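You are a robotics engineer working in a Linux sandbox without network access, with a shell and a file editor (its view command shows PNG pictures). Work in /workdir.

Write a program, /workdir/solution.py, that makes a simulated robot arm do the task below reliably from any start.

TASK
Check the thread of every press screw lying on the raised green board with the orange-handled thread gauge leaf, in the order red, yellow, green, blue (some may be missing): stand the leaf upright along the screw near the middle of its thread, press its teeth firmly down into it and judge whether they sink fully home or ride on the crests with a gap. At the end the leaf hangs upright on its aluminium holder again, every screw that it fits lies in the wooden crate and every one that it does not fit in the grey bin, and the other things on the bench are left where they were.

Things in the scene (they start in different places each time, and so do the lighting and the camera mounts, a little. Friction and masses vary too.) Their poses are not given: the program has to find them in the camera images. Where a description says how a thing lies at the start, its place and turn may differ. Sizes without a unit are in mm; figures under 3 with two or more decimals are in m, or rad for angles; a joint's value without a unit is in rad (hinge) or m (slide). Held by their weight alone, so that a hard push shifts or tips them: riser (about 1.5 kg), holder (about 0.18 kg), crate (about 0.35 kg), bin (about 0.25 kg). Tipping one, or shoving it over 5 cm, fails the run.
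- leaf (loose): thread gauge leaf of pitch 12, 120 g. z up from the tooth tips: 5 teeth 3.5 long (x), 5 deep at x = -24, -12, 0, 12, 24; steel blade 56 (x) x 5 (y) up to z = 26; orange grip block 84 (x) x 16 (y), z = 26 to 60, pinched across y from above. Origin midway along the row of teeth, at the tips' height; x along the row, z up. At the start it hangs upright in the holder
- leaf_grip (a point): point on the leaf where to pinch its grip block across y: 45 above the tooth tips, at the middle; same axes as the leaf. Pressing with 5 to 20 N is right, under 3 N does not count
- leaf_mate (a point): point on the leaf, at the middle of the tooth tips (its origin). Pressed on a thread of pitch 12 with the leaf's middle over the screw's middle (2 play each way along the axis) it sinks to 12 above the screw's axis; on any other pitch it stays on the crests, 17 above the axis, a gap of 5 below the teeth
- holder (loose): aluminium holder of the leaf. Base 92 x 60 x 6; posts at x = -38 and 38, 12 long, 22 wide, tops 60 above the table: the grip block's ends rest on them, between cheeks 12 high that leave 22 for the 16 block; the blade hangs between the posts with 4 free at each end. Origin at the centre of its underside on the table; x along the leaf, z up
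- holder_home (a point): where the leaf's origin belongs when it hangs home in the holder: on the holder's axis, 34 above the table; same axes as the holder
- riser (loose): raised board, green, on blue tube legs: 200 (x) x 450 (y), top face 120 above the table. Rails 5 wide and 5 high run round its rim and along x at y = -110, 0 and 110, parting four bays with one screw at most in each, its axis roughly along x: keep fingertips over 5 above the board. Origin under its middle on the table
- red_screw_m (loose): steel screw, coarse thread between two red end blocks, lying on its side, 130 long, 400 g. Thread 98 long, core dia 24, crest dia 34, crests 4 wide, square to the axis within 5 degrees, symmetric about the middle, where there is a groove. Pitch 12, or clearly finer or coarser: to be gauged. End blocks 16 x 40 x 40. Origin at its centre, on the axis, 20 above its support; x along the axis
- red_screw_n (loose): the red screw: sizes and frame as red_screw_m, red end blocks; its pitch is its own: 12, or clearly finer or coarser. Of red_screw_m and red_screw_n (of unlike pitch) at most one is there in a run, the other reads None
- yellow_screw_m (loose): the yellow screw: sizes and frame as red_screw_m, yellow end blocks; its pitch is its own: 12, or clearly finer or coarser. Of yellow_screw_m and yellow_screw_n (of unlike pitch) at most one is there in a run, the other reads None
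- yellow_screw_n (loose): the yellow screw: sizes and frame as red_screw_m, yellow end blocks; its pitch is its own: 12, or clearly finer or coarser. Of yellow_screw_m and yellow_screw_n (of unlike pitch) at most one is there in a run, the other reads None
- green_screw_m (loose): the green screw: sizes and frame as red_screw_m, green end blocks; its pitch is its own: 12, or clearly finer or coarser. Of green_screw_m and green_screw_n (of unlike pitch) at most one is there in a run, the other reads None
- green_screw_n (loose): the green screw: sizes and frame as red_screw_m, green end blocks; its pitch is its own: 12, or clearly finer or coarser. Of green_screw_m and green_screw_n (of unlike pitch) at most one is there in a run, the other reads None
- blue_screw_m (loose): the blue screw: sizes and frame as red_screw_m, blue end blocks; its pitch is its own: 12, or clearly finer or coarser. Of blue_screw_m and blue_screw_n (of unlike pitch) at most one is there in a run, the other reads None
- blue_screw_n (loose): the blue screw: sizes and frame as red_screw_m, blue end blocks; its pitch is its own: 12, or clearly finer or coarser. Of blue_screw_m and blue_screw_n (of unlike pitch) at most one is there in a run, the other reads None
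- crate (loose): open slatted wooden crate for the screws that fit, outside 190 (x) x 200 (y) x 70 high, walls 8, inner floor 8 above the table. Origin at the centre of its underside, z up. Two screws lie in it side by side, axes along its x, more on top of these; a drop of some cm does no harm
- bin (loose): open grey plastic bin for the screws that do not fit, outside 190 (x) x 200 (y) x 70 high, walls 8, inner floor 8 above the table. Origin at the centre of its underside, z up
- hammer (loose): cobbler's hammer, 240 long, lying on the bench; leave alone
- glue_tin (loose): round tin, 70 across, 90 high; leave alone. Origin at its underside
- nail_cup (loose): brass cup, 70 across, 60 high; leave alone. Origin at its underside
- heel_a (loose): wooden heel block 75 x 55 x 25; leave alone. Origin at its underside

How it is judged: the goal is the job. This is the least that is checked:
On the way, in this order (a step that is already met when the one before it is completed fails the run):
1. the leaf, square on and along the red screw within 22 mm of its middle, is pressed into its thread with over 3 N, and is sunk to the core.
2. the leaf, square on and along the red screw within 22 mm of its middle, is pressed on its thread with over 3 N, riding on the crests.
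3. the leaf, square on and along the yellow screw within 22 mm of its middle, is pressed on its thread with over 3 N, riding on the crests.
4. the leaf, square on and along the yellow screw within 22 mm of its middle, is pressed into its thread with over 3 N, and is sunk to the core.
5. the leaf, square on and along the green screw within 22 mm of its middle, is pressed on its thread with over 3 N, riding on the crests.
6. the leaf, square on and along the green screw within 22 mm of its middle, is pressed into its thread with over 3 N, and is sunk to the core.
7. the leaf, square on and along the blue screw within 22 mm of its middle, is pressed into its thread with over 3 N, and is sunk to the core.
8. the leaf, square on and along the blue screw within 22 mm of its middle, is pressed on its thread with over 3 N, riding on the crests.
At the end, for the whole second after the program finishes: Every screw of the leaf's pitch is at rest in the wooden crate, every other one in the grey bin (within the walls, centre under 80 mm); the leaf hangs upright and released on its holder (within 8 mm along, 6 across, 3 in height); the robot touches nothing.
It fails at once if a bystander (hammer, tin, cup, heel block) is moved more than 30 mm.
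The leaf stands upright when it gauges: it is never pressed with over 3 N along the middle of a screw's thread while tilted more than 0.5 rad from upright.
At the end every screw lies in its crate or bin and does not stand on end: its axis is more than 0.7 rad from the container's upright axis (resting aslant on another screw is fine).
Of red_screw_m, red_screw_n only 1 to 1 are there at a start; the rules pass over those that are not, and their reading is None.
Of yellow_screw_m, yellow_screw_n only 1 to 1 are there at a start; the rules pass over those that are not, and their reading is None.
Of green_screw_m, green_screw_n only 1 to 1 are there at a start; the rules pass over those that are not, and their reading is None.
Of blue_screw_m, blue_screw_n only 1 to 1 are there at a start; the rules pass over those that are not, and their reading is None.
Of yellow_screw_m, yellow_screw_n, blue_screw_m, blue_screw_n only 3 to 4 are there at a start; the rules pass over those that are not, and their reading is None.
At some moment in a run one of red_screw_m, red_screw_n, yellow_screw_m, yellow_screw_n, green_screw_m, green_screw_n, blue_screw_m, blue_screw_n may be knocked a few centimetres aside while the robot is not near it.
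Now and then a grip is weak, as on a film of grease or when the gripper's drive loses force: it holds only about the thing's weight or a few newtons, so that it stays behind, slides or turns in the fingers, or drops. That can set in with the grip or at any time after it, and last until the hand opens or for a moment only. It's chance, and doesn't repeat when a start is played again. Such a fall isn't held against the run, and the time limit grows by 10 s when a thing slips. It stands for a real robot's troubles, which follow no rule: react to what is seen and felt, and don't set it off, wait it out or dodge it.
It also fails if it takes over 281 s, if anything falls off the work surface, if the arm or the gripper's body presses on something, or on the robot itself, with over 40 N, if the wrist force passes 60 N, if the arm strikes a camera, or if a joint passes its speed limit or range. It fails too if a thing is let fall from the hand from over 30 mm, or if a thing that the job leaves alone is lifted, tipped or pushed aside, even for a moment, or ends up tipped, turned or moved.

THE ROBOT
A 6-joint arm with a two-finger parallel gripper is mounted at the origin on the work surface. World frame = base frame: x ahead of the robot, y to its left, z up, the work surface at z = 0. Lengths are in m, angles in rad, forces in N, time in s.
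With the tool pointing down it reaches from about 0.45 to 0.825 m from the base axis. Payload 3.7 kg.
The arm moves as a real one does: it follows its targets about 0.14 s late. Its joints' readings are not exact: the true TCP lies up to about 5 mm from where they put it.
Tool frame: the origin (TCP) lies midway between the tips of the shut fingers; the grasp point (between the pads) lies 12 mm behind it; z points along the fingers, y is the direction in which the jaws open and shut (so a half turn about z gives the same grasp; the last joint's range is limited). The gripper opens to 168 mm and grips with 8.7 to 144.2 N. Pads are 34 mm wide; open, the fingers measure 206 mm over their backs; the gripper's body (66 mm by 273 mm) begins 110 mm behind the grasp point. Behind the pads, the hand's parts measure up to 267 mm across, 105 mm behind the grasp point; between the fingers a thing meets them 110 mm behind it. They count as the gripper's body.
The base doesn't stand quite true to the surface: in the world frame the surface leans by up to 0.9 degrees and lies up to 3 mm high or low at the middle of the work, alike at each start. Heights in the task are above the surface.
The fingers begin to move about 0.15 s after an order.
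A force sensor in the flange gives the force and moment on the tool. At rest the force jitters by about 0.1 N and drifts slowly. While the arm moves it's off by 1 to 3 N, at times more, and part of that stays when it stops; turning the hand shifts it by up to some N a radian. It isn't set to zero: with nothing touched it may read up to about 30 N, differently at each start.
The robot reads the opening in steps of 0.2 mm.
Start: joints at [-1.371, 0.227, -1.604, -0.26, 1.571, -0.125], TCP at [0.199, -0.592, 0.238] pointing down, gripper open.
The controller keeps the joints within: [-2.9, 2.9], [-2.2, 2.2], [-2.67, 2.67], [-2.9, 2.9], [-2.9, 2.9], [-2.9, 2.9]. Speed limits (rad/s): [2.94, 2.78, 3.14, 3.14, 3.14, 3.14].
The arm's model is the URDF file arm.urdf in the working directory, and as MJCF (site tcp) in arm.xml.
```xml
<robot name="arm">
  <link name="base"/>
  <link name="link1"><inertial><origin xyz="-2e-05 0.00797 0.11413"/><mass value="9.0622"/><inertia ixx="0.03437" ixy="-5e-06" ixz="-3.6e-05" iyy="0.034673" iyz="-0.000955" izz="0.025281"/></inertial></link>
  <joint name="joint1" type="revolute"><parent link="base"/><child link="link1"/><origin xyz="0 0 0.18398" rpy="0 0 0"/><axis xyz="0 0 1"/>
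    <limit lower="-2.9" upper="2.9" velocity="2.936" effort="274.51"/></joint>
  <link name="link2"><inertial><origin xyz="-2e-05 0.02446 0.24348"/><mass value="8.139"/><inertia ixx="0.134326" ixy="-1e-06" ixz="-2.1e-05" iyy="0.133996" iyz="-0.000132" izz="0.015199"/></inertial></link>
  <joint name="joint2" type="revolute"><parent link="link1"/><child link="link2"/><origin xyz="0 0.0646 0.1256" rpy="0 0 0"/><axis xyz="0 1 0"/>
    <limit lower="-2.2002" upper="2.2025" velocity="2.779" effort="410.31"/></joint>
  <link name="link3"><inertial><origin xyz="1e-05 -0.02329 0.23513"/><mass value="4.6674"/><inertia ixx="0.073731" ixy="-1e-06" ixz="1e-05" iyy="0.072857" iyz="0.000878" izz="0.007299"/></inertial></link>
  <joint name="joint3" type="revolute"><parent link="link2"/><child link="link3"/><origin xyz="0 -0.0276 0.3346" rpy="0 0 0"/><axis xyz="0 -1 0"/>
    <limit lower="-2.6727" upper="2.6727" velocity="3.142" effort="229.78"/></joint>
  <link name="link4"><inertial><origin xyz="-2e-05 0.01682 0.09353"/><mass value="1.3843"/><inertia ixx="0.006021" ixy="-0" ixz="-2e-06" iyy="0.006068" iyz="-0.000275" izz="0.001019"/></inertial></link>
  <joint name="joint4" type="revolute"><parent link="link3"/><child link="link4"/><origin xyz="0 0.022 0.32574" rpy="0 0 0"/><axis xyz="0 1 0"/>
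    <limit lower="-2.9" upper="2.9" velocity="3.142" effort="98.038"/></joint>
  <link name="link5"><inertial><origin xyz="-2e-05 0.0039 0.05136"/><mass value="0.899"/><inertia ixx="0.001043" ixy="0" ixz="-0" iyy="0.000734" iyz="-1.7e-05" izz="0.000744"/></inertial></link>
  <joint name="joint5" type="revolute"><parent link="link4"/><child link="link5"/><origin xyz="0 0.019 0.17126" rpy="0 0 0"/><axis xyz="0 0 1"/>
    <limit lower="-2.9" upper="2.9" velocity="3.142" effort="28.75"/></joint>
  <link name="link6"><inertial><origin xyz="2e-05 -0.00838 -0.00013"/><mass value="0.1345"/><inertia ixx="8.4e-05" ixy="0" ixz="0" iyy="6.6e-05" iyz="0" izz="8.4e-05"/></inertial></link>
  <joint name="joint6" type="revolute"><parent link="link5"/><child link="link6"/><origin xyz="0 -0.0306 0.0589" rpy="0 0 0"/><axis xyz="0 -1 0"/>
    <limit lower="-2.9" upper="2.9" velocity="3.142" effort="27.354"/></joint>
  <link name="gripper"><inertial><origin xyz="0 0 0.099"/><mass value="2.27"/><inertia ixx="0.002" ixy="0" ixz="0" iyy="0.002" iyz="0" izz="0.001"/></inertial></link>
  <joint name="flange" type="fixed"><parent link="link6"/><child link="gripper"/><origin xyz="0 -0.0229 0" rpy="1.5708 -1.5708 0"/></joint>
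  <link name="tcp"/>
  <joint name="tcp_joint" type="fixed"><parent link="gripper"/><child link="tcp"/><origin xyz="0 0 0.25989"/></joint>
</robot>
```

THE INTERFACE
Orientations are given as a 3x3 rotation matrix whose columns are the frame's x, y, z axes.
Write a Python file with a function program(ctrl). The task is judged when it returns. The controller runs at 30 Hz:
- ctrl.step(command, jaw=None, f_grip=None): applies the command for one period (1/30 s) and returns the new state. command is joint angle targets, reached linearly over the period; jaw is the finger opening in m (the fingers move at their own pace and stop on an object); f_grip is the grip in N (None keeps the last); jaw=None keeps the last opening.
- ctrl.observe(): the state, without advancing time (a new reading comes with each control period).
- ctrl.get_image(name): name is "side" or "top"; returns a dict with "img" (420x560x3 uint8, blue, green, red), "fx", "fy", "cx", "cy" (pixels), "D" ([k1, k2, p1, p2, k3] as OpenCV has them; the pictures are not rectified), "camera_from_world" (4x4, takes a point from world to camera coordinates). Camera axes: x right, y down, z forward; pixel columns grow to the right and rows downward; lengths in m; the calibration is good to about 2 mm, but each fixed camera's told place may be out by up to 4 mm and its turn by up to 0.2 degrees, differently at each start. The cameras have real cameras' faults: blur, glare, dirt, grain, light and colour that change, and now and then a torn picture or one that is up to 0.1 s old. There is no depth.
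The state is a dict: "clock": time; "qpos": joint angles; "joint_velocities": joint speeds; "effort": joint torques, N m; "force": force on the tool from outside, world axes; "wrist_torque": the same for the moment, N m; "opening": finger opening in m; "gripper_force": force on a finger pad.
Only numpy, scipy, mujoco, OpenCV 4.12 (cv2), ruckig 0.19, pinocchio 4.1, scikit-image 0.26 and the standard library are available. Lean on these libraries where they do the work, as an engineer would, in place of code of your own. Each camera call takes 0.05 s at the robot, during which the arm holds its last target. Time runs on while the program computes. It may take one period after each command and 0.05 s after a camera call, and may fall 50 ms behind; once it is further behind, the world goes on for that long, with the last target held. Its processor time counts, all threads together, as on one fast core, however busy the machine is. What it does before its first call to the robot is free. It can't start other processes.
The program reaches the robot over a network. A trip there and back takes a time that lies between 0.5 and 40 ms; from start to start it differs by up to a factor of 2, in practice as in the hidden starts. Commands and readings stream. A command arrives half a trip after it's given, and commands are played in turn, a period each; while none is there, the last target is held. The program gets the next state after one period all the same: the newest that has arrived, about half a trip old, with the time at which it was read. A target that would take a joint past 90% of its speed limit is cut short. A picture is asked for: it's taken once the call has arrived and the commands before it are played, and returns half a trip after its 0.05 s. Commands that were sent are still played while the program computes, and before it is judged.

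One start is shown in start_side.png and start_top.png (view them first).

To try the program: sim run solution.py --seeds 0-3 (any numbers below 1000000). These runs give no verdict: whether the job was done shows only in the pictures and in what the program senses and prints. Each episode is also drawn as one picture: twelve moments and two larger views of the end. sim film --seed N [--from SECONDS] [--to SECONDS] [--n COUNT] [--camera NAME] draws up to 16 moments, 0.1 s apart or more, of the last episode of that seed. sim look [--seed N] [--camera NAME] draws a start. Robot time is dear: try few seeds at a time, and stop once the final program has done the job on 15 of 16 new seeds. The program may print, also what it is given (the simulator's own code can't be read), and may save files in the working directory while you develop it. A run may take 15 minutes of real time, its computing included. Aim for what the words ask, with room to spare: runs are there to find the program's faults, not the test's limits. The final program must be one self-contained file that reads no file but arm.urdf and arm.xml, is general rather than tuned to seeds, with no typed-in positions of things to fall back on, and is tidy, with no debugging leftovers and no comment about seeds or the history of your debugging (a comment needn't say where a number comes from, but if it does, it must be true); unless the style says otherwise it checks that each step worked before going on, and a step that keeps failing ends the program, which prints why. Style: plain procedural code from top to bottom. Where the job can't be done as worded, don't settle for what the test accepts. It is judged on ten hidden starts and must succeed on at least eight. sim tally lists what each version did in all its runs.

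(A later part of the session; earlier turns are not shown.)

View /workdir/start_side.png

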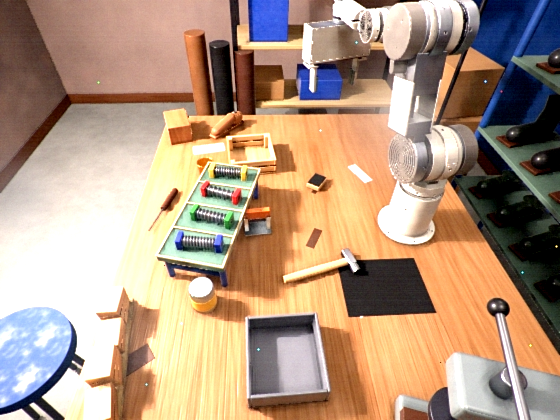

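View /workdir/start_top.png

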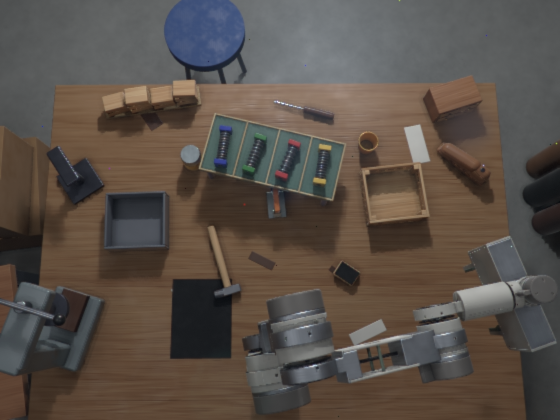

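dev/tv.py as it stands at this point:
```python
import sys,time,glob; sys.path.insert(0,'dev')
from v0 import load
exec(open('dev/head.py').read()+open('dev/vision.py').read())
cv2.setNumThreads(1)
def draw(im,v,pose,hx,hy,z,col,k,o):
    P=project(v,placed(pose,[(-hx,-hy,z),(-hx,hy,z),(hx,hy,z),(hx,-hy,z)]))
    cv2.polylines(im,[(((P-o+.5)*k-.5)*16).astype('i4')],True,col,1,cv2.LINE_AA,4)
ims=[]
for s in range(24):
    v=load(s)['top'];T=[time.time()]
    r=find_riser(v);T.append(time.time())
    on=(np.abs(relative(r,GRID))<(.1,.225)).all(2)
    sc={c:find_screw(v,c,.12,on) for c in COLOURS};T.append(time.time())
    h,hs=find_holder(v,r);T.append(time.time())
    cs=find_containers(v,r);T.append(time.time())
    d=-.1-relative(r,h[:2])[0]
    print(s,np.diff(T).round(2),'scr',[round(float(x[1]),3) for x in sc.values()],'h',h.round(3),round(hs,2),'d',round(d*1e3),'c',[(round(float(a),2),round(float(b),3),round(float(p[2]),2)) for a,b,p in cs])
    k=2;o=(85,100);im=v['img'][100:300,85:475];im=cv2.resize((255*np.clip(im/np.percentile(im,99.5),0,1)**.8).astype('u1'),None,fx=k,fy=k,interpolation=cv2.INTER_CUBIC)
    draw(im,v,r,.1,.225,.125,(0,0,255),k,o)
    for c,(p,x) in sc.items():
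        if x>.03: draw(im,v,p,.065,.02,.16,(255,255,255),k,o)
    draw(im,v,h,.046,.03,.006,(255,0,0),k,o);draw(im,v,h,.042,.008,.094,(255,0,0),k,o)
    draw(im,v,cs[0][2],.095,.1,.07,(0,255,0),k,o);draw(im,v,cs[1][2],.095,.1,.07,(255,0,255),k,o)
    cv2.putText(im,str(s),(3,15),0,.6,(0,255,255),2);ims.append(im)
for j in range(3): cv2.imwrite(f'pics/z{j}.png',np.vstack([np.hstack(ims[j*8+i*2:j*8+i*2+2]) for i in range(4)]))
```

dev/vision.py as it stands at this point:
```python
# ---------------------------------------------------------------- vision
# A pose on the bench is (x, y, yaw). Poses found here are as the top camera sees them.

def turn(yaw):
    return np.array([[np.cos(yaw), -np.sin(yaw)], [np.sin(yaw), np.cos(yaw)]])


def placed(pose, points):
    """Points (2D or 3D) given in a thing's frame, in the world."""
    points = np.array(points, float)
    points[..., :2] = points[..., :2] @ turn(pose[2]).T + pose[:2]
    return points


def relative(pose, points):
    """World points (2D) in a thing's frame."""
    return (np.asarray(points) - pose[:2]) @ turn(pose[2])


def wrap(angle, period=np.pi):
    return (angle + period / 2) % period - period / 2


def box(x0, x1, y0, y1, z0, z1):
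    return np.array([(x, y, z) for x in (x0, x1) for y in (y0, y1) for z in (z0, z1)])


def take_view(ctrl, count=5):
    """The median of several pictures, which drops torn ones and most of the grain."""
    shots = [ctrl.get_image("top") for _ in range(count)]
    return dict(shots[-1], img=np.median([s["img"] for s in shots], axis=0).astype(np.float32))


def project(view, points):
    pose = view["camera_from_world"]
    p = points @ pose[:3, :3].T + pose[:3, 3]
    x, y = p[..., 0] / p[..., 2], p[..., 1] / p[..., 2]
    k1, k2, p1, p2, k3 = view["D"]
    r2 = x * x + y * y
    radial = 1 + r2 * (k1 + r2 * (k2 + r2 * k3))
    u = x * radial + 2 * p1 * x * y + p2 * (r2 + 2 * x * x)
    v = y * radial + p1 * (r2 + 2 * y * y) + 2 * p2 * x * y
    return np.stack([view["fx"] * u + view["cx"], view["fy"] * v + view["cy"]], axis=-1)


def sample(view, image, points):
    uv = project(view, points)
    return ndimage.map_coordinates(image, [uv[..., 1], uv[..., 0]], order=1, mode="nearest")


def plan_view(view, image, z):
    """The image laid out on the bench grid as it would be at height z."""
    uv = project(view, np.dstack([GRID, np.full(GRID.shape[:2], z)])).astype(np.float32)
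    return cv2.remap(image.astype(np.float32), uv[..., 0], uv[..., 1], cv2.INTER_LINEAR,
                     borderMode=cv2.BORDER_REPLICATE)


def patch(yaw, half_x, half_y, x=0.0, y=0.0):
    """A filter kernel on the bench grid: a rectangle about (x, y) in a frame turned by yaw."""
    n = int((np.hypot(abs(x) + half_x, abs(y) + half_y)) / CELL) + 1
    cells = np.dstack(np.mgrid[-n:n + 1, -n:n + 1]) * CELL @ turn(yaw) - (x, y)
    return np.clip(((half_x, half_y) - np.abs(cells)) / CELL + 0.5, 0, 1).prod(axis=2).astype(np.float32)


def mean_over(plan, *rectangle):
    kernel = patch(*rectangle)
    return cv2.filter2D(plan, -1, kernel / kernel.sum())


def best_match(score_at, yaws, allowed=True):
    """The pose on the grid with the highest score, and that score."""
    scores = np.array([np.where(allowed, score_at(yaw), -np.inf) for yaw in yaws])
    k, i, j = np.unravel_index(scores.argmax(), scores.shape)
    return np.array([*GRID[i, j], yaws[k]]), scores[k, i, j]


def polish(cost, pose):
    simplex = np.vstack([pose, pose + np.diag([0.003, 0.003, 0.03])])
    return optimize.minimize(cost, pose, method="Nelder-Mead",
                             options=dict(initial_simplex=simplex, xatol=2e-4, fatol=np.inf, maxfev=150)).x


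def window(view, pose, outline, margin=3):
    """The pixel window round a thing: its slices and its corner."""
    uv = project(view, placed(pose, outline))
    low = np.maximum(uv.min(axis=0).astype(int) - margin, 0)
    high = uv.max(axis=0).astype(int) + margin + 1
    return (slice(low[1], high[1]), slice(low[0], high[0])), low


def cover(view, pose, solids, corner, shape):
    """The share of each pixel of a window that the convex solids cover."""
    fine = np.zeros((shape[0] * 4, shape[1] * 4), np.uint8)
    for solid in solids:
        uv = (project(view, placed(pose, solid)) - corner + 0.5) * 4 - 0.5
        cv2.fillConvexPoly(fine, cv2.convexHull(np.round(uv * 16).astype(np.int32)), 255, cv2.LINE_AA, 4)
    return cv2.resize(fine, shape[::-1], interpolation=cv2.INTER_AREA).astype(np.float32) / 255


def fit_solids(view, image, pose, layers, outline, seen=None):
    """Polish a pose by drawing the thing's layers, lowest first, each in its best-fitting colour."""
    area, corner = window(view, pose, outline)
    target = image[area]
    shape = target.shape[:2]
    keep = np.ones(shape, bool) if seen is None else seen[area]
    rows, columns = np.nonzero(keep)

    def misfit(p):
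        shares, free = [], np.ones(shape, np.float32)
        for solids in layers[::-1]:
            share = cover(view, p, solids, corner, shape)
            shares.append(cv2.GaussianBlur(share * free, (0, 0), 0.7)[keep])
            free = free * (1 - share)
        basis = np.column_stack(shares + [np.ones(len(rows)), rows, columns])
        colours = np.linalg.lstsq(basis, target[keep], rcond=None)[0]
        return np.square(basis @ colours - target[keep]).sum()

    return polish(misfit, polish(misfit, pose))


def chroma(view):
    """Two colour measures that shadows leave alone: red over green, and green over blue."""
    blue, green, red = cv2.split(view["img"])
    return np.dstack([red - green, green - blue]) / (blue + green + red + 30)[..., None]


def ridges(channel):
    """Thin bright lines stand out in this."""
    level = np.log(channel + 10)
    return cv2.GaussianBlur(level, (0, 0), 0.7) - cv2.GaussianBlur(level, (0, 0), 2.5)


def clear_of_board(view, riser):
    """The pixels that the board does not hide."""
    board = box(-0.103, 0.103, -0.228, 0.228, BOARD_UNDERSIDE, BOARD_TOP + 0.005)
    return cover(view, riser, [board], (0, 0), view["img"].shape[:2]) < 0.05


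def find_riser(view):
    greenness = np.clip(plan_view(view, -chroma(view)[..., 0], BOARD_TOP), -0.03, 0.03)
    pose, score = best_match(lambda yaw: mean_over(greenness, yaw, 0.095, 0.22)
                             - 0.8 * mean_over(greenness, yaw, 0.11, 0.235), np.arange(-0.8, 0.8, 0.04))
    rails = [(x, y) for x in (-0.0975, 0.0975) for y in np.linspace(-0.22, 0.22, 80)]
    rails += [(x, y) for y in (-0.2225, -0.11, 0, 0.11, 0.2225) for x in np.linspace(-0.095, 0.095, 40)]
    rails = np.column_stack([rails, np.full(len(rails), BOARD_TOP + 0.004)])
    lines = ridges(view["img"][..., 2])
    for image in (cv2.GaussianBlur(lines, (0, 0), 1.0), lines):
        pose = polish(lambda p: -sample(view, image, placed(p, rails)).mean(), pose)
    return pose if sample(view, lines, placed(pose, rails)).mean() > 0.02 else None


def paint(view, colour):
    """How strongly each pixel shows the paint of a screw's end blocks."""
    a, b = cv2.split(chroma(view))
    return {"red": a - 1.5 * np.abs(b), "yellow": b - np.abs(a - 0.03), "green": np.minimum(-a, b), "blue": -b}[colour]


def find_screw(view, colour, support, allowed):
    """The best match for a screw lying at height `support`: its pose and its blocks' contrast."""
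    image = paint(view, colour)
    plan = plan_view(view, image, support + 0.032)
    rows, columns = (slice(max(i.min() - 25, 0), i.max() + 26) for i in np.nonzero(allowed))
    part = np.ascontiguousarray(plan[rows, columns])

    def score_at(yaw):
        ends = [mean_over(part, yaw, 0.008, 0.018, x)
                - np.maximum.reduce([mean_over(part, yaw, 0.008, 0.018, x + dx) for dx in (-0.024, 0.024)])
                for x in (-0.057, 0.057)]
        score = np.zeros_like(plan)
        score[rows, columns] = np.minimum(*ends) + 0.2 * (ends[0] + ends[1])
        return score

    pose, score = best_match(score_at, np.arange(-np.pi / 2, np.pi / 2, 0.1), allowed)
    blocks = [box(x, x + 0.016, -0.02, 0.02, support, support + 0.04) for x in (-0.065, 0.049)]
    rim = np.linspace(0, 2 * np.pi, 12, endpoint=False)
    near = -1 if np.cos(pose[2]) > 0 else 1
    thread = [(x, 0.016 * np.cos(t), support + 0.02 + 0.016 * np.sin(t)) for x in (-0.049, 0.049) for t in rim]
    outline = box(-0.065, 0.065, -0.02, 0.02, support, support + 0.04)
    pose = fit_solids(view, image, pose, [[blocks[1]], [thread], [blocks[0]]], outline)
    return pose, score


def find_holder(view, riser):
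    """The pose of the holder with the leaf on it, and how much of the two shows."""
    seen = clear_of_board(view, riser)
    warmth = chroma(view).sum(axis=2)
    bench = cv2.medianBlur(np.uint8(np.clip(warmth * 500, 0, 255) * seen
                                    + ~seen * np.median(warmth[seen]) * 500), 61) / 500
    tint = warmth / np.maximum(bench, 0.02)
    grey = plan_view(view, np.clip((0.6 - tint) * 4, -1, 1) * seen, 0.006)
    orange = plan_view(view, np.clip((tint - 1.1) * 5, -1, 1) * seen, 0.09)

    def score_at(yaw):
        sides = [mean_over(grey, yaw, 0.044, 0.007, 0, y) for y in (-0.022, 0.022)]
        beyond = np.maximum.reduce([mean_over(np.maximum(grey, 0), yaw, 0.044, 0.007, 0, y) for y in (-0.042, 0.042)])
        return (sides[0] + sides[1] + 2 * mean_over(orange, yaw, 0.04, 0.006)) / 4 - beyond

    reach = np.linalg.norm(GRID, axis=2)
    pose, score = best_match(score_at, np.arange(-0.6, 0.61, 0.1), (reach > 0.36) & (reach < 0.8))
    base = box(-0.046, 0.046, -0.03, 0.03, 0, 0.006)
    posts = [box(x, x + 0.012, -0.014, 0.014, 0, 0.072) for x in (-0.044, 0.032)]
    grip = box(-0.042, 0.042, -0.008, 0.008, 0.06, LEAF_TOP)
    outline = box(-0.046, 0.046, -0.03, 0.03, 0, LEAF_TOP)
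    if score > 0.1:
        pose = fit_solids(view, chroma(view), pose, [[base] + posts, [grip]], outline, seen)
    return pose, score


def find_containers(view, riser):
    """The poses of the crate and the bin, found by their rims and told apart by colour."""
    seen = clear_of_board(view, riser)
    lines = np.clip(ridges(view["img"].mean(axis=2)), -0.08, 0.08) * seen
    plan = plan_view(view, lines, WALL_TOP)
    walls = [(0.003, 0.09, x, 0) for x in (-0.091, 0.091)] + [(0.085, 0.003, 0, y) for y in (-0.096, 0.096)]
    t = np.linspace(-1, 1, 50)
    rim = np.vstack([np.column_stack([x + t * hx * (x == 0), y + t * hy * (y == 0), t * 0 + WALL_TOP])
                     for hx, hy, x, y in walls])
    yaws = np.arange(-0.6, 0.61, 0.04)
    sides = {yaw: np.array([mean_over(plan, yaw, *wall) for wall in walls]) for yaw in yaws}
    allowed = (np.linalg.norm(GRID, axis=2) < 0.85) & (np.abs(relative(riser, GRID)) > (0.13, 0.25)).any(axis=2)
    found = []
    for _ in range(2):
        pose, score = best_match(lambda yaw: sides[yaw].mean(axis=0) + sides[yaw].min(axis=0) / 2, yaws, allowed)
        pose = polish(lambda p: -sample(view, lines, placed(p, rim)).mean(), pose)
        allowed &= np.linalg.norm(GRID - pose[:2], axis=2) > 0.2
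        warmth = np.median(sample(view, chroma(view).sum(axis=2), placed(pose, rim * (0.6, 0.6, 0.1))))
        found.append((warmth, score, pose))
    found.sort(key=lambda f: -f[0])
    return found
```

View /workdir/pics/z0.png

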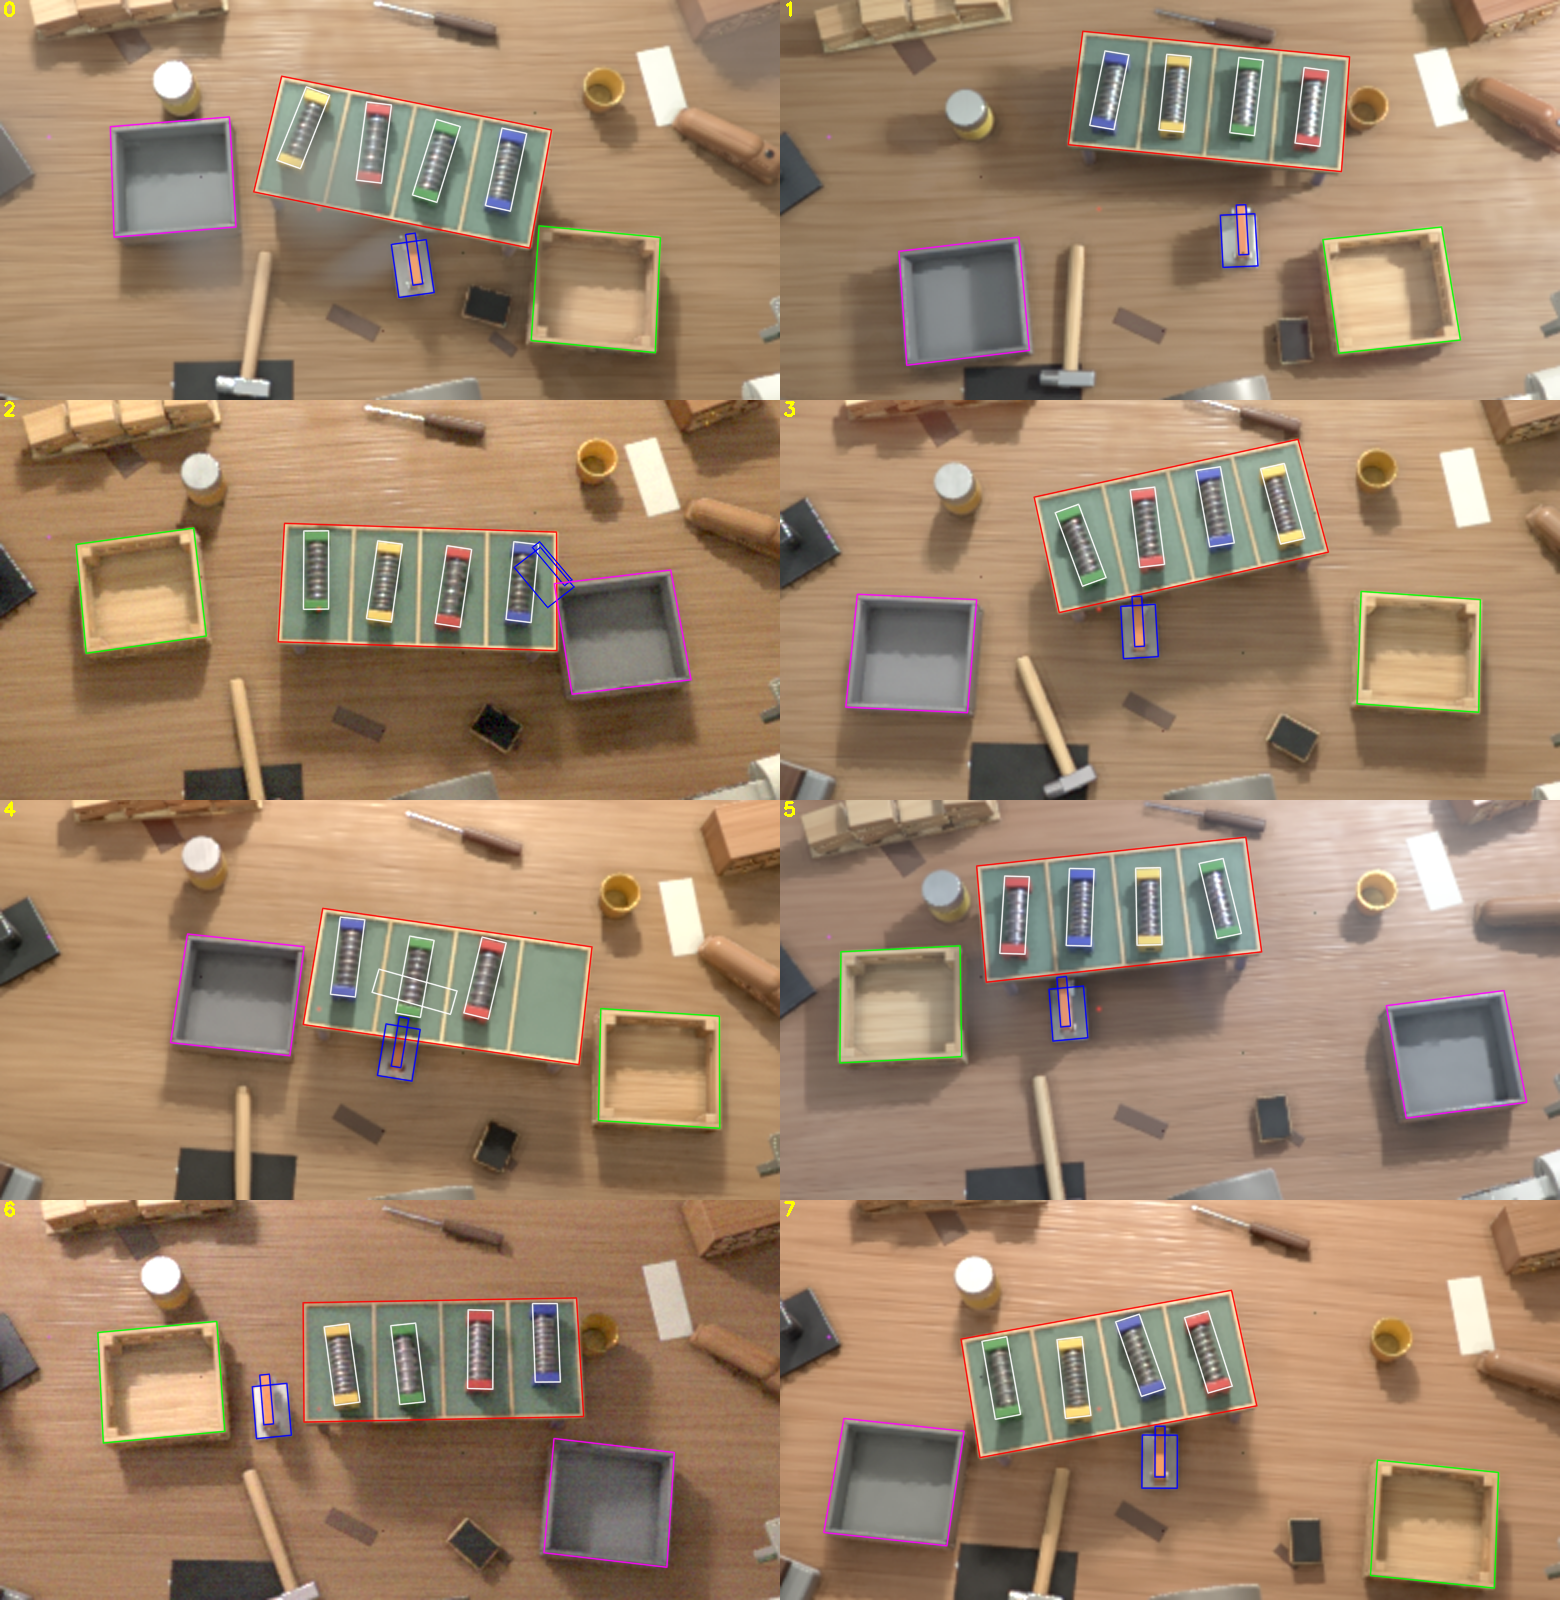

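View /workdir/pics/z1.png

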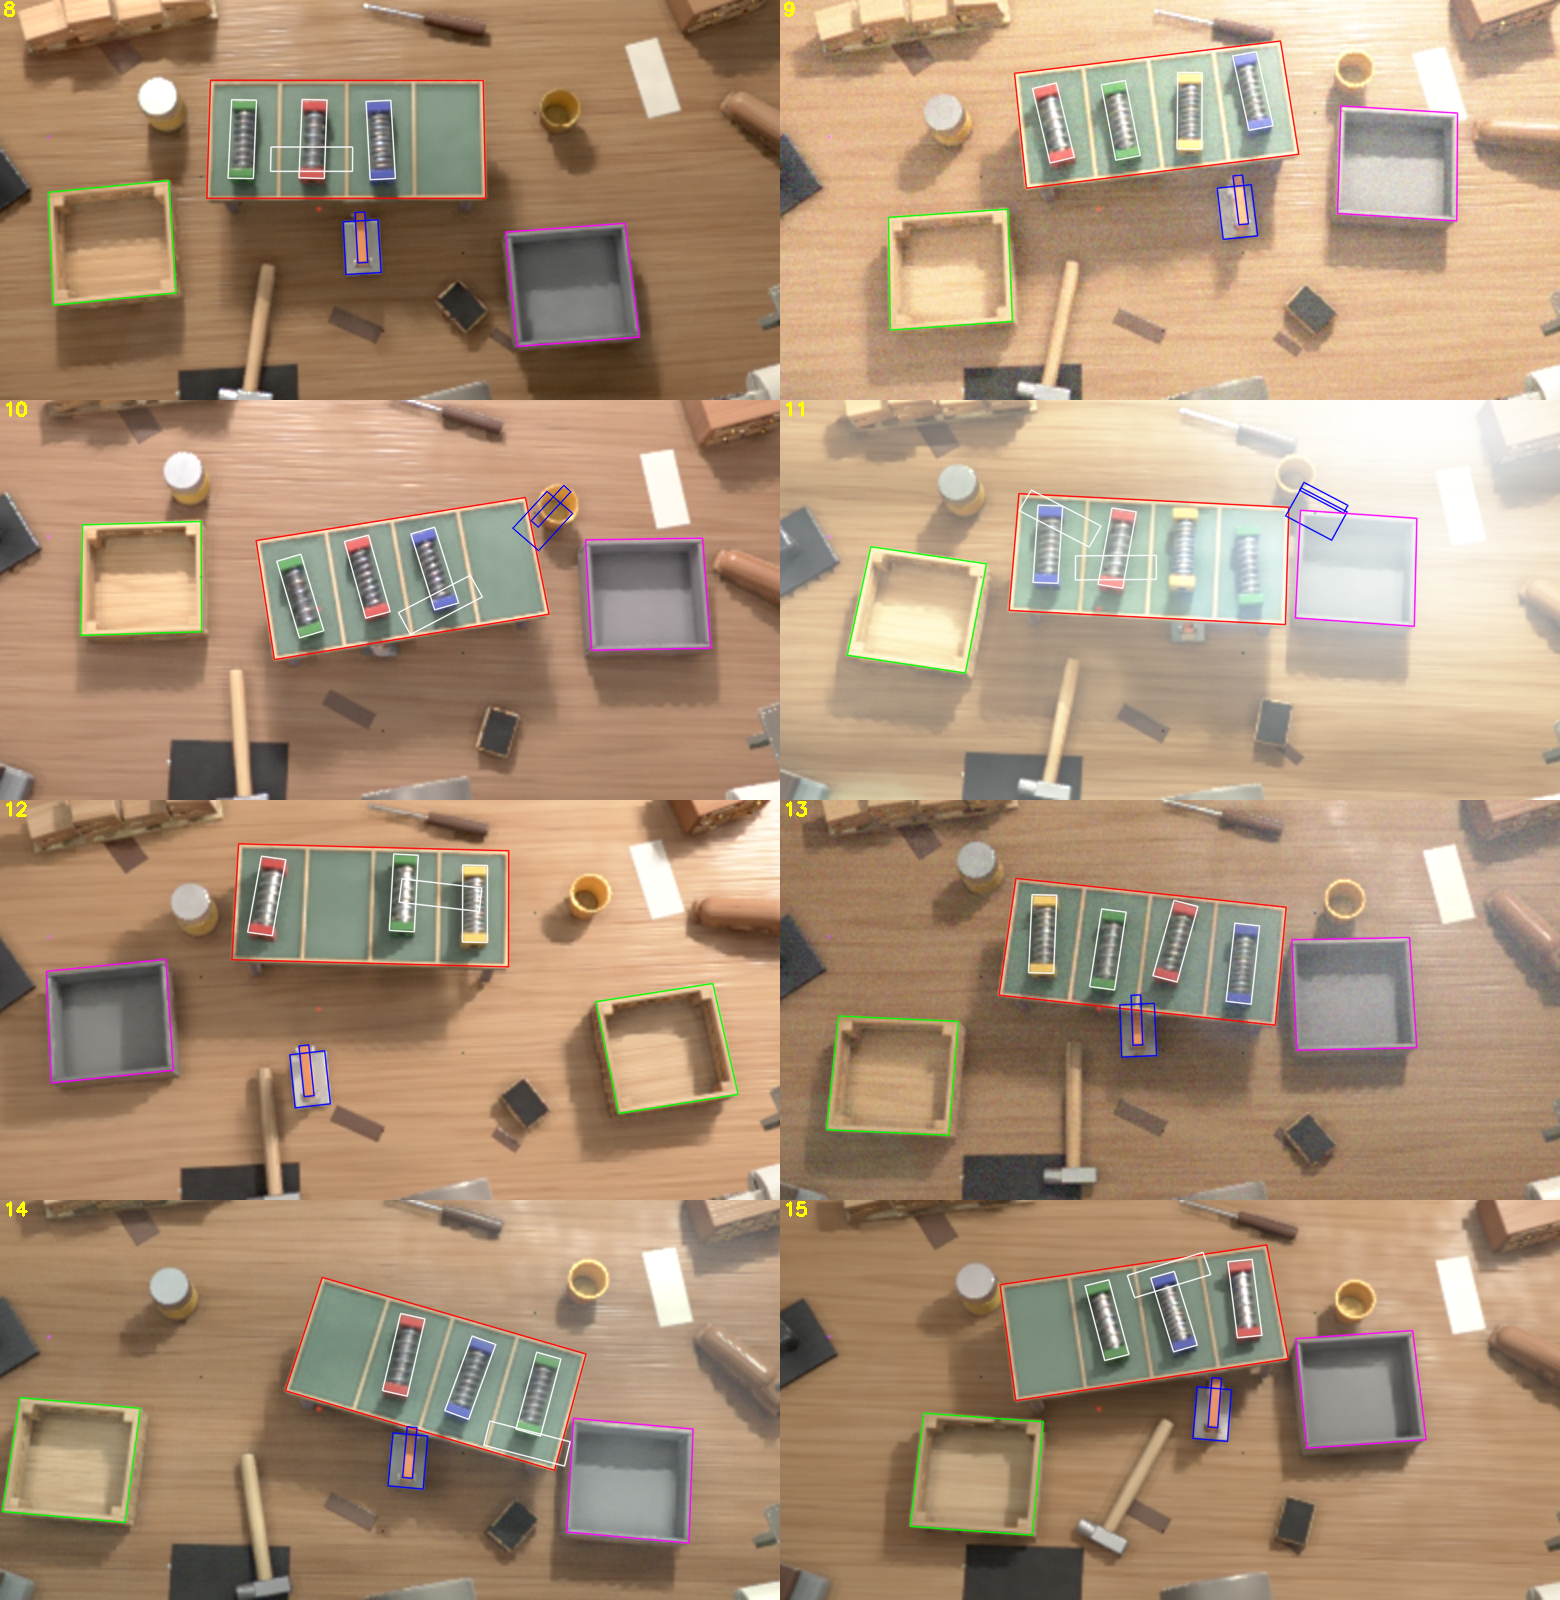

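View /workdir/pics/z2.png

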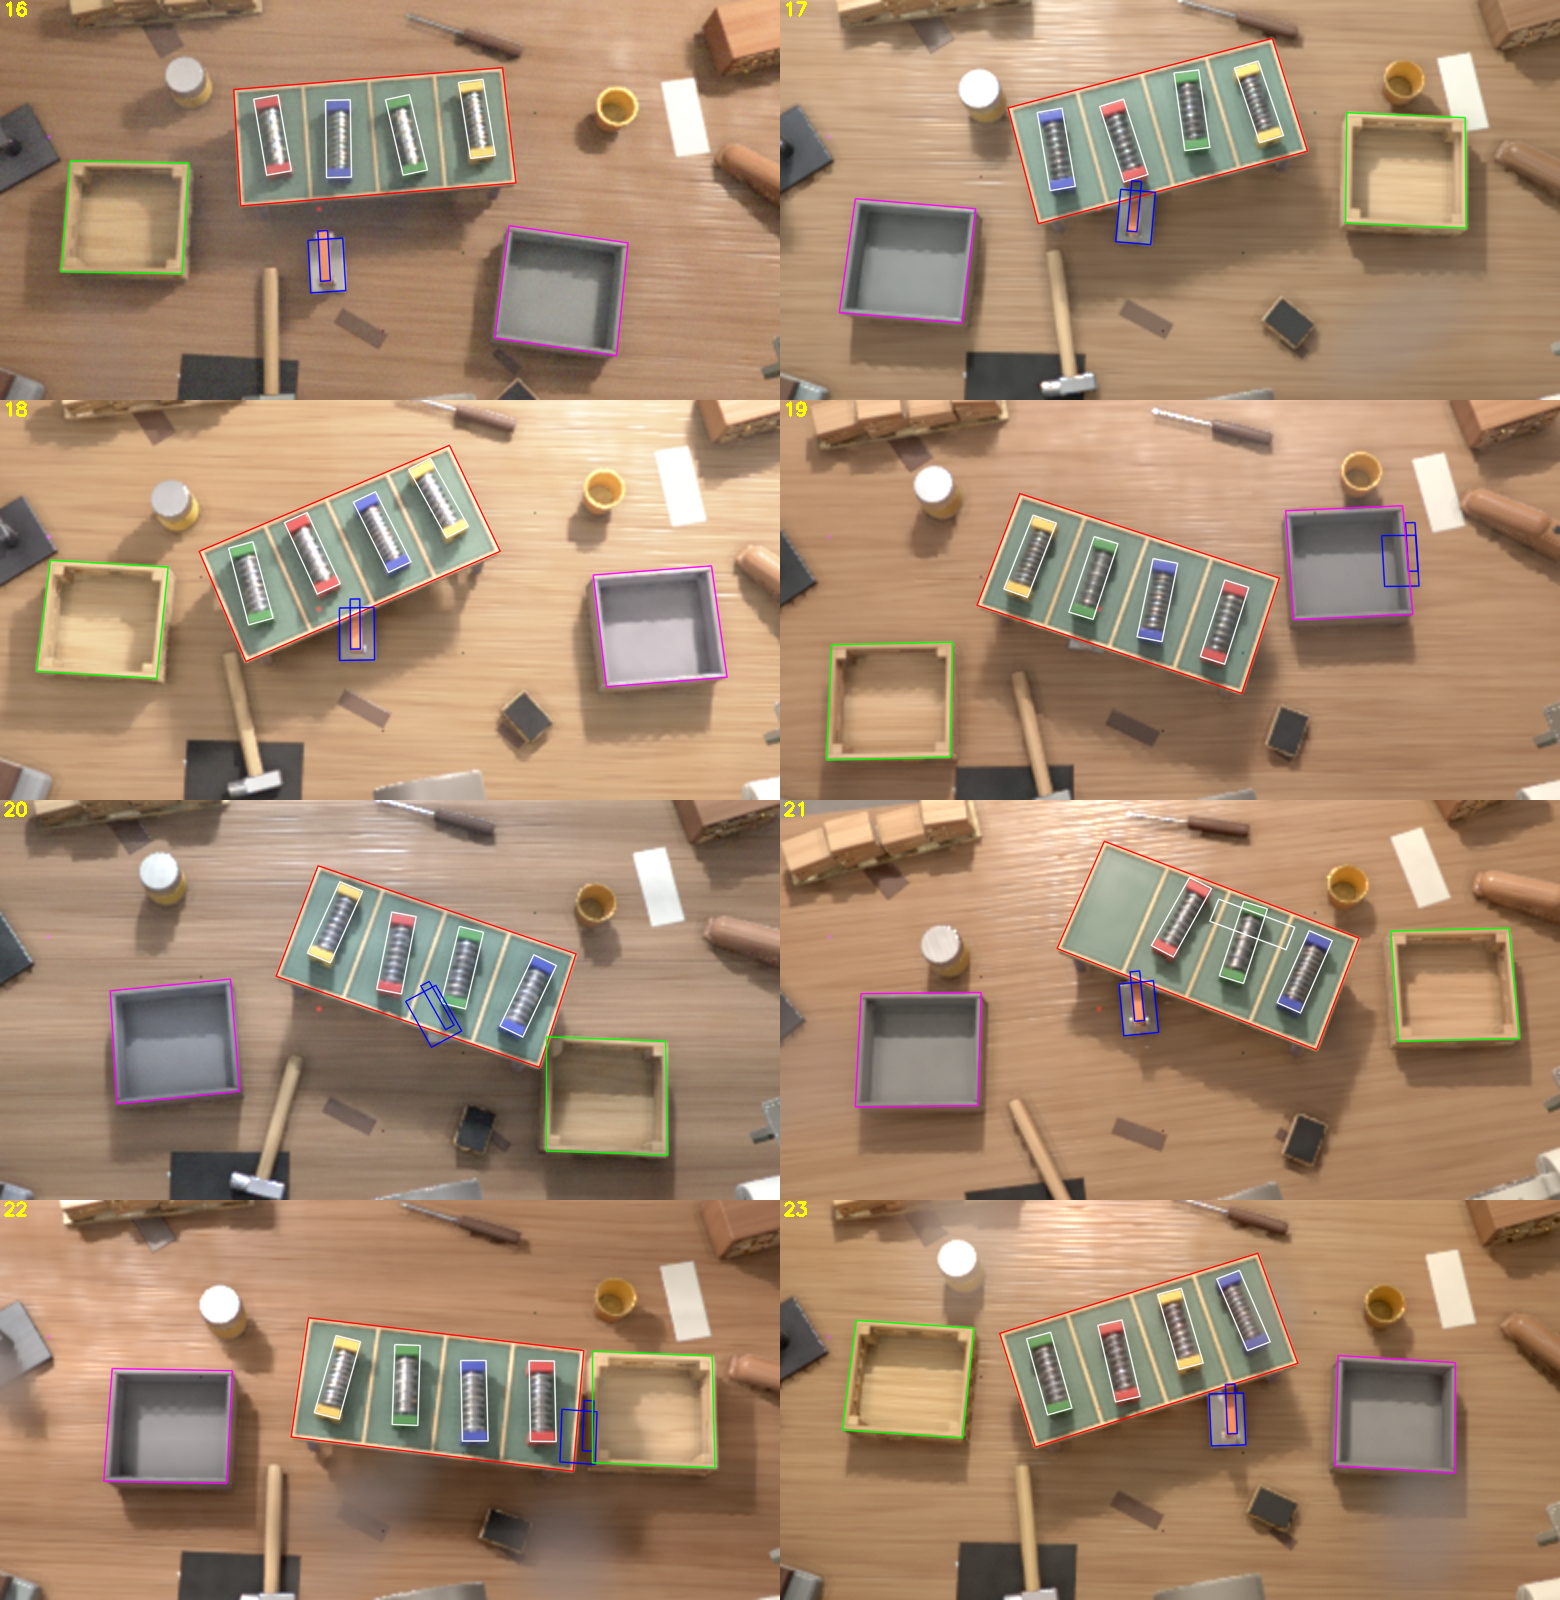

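```bash
cd /workdir; python - <<'E'
s=open('dev/vision.py').read()
a=s.index('def paint');b=s.index('def find_holder')
s=s[:a]+'''def paint(view, colour):
    """How strongly each pixel shows the paint of a screw's end blocks."""
    a, b = cv2.split(chroma(view))
    return {"red": a - 1.5 * np.abs(b), "yellow": b - np.abs(a - 0.03), "green": np.minimum(-a, b), "blue": -b}[colour]


def find_screw(view, colour, support, allowed):
    """The best match for a screw lying at height `support`: its pose and its blocks' contrast."""
    image = paint(view, colour)
    rows, columns = (slice(max(i.min() - 25, 0), i.max() + 26) for i in np.nonzero(allowed))
    without_rails = cv2.morphologyEx(image, cv2.MORPH_OPEN, np.ones((3, 3), np.uint8))
    part = np.ascontiguousarray(plan_view(view, without_rails, support + 0.032)[rows, columns])

    def score_at(yaw):
        ends = [mean_over(part, yaw, 0.008, 0.018, x)
                - np.maximum(mean_over(part, yaw, 0.008, 0.018, x - 0.024), mean_over(part, yaw, 0.008, 0.018, x + 0.024))
                for x in (-0.057, 0.057)]
        score = np.zeros(GRID.shape[:2])
        score[rows, columns] = np.minimum(*ends) + 0.1 * np.minimum(ends[0] + ends[1], 4 * np.minimum(*ends))
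        return score

    pose, score = best_match(score_at, np.arange(-np.pi / 2, np.pi / 2, 0.1), allowed)
    near, far = (box(x, x + 0.016, -0.02, 0.02, support, support + 0.04) for x in (-0.065, 0.049))
    around = np.linspace(0, 2 * np.pi, 12, endpoint=False)
    thread = [(x, 0.016 * np.cos(t), support + 0.02 + 0.016 * np.sin(t)) for x in (-0.049, 0.049) for t in around]
    outline = box(-0.065, 0.065, -0.02, 0.02, support, support + 0.04)
    return fit_solids(view, chroma(view), pose, [[far], [thread], [near]], outline), score


'''+s[b:]
open('dev/vision.py','w').write(s)
E
OMP_NUM_THREADS=1 python dev/tv.py | cut -c1-75
cat > dev/motion.py <<'E'
# ---------------------------------------------------------------- the arm
# Positions here are the TCP's as the joint readings put it.

MODEL = mujoco.MjModel.from_xml_path("arm.xml")
DATA = mujoco.MjData(MODEL)
arm = SimpleNamespace()


class Stop(Exception):
    """The job cannot go on; the message says why."""


def forward(q):
    DATA.qpos[:] = q
    mujoco.mj_kinematics(MODEL, DATA)
    return DATA.site_xpos[0].copy(), DATA.site_xmat[0].reshape(3, 3).copy()


def inverse(position, rotation, q):
    jacobian = np.zeros((6, 6))
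    for _ in range(30):
        p, r = forward(q)
        error = np.concatenate([position - p, 0.5 * np.cross(r.T, rotation.T).sum(axis=0)])
        if np.abs(error).max() < 1e-6:
            if (np.abs(q) < MODEL.jnt_range[:, 1] - 0.015).all():
                return q
            break
        mujoco.mj_comPos(MODEL, DATA)
        mujoco.mj_jacSite(MODEL, DATA, jacobian[:3], jacobian[3:], 0)
        q = q + np.linalg.solve(jacobian, error)
    raise Stop(f"the point {np.round(position, 3)} is out of the arm's reach")


def hand(yaw, pitch=0.0):
    """The tool pointing down with its x along `yaw`; a pitch lowers the x end."""
    return Rotation.from_euler("ZYX", [yaw, pitch, np.pi]).as_matrix()


def hold(seconds=DT, jaw=None, grip=None):
    for _ in range(max(round(seconds / DT), 1)):
        arm.state = arm.ctrl.step(arm.q, jaw=jaw, f_grip=grip)


def command(position, yaw, pitch=0.0):
    arm.q = inverse(position, hand(yaw, pitch), arm.q)
    arm.position, arm.yaw, arm.pitch = np.array(position), yaw, pitch
    hold()


def tcp():
    return forward(arm.state["qpos"])[0]


def steady_force(seconds=0.15):
    readings = []
    for _ in range(round(seconds / DT)):
        hold()
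        readings.append(arm.state["force"])
    return np.mean(readings, axis=0)


def ramp(seconds):
    """Minimum-jerk progress from 0 to 1, one value a period."""
    t = np.linspace(0, 1, int(np.ceil(seconds / DT)) + 1)[1:]
    return t ** 3 * (10 - 15 * t + 6 * t * t)


def move(position, yaw=None, pitch=0.0, speed=0.25):
    """A straight move at the given mean speed."""
    start = np.array([*arm.position, arm.yaw, arm.pitch])
    change = np.array([*position, arm.yaw if yaw is None else yaw, pitch]) - start
    length = max(np.linalg.norm(change[:3]), 0.25 * np.abs(change[3:]).max())
    for s in ramp(max(length / speed, np.sqrt(length / 0.25), 0.15)):
        p = start + s * change
        command(p[:3], p[3], p[4])


def swing(position, yaw):
    """A move round the base, for long ways."""
    def polar(p, heading):
        return np.array([np.hypot(p[0], p[1]), np.arctan2(p[1], p[0]), p[2], heading])

    start = polar(arm.position, arm.yaw)
    change = polar(position, yaw) - start
    length = max(np.linalg.norm(change[:3] * (1, 0.6, 1)), 0.35 * abs(change[3] - change[1]))
    for s in ramp(max(length / 0.35, np.sqrt(length / 0.25), 0.15)):
        radius, bearing, z, heading = start + s * change
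        command((radius * np.cos(bearing), radius * np.sin(bearing), z), heading)


def set_jaw(opening, grip=None):
    """Order an opening and wait until the fingers stand still; returns the opening reached."""
    hold(0.3, jaw=opening, grip=grip)
    readings = []
    while len(readings) < 4 or (np.ptp(readings[-4:]) > 0.0003 and len(readings) < 120):
        hold()
        readings.append(arm.state["opening"])
    return readings[-1]


def connect(ctrl):
    arm.ctrl, arm.state = ctrl, ctrl.observe()
    arm.q = arm.state["qpos"].copy()
    arm.position, rotation = forward(arm.q)
    arm.yaw, arm.pitch = np.arctan2(rotation[1, 0], rotation[0, 0]), 0.0


E
sed -i '1i from types import SimpleNamespace\n' dev/head.py
cat > dev/log.py <<'E'

_program=program
def program(ctrl):
    import pickle
    L=[];V=[]
    class W:
        def step(s,q,jaw=None,f_grip=None):
            st=ctrl.step(q,jaw=jaw,f_grip=f_grip); L.append((st,np.array(q),jaw,f_grip)); return st
        def observe(s): return ctrl.observe()
        def get_image(s,n): return ctrl.get_image(n)
    global take_view
    tv=take_view
    def take_view(*a,**k):
        v=tv(*a,**k); V.append(dict(v,img=v['img'].astype('u1'),t=ctrl.observe()['clock'])); return v
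    try: _program(W())
    finally:
        name='data/run_%d.pkl'%(int(abs(V[0]['camera_from_world'][0,3])*1e7))
        pickle.dump((L,V),open(name,'wb')); print('log',name)
E
python - <<'E'
exec(open('dev/head.py').read()+open('dev/motion.py').read())
p,r=forward([-1.371, 0.227, -1.604, -0.26, 1.571, -0.125]);print(p,r.round(3))
E
```

```text
0 [0.32 1.2  0.25 0.57] scr [0.203, 0.131, 0.139, 0.256] h [ 0.434 -0.049  
1 [0.3  1.08 0.25 0.54] scr [0.337, 0.189, 0.144, 0.255] h [ 0.478 -0.116  
2 [0.32 1.05 0.21 0.57] scr [0.355, 0.148, 0.086, 0.267] h [ 0.584 -0.288  
3 [0.31 1.13 0.23 0.54] scr [0.296, 0.168, 0.124, 0.245] h [0.477 0.067 0.0
4 [0.3  1.01 0.23 0.53] scr [0.346, 0.063, 0.123, 0.246] h [ 0.465 -0.012 -
5 [0.28 0.95 0.22 0.52] scr [0.339, 0.201, 0.113, 0.235] h [0.535 0.163 0.0
6 [0.29 0.96 0.25 0.57] scr [0.328, 0.11, 0.119, 0.274] h [0.535 0.188 0.12
7 [0.3  1.12 0.24 0.55] scr [0.343, 0.14, 0.12, 0.258] h [0.444 0.025 0.079
8 [0.3  1.04 0.24 0.54] scr [0.337, 0.073, 0.11, 0.231] h [0.473 0.03  0.00
9 [0.31 1.05 0.26 0.57] scr [0.283, 0.138, 0.11, 0.157] h [ 0.538 -0.125  0
10 [0.3  1.12 0.25 0.54] scr [0.348, 0.063, 0.125, 0.235] h [ 0.682 -0.281 
11 [0.3  1.02 0.26 0.55] scr [0.202, 0.049, 0.041, 0.183] h [ 0.719 -0.243 
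12 [0.3  1.02 0.24 0.55] scr [0.378, 0.15, 0.121, 0.038] h [0.421 0.13  0.0
13 [0.31 1.06 0.23 0.55] scr [0.269, 0.13, 0.109, 0.164] h [0.495 0.054 0.0
14 [0.3  1.14 0.24 0.54] scr [0.306, 0.051, 0.108, 0.173] h [ 0.426 -0.042 
15 [0.3  1.16 0.25 0.57] scr [0.294, 0.056, 0.108, 0.242] h [ 0.515 -0.058 
16 [0.32 1.1  0.26 0.57] scr [0.29, 0.141, 0.093, 0.205] h [0.443 0.11  0.1
17 [0.33 1.17 0.26 0.58] scr [0.321, 0.188, 0.131, 0.22] h [ 0.509  0.077 -
18 [0.32 1.28 0.25 0.58] scr [0.319, 0.114, 0.119, 0.228] h [0.469 0.069 0.
19 [0.32 1.23 0.21 0.56] scr [0.321, 0.135, 0.109, 0.23] h [ 0.628 -0.416 -
20 [0.32 1.2  0.21 0.57] scr [0.301, 0.131, 0.143, 0.261] h [ 0.512 -0.1   
21 [0.32 1.26 0.25 0.57] scr [0.282, 0.059, 0.115, 0.267] h [ 0.561  0.032 
22 [0.32 1.06 0.26 0.55] scr [0.374, 0.152, 0.132, 0.263] h [ 0.498 -0.313 
23 [0.3  1.18 0.25 0.56] scr [0.271, 0.081, 0.124, 0.183] h [ 0.502 -0.107 
[ 0.19959768 -0.59234382  0.23835376] [[ 0.319 -0.948  0.   ]
 [-0.948 -0.319  0.   ]
 [-0.    -0.    -1.   ]]
```

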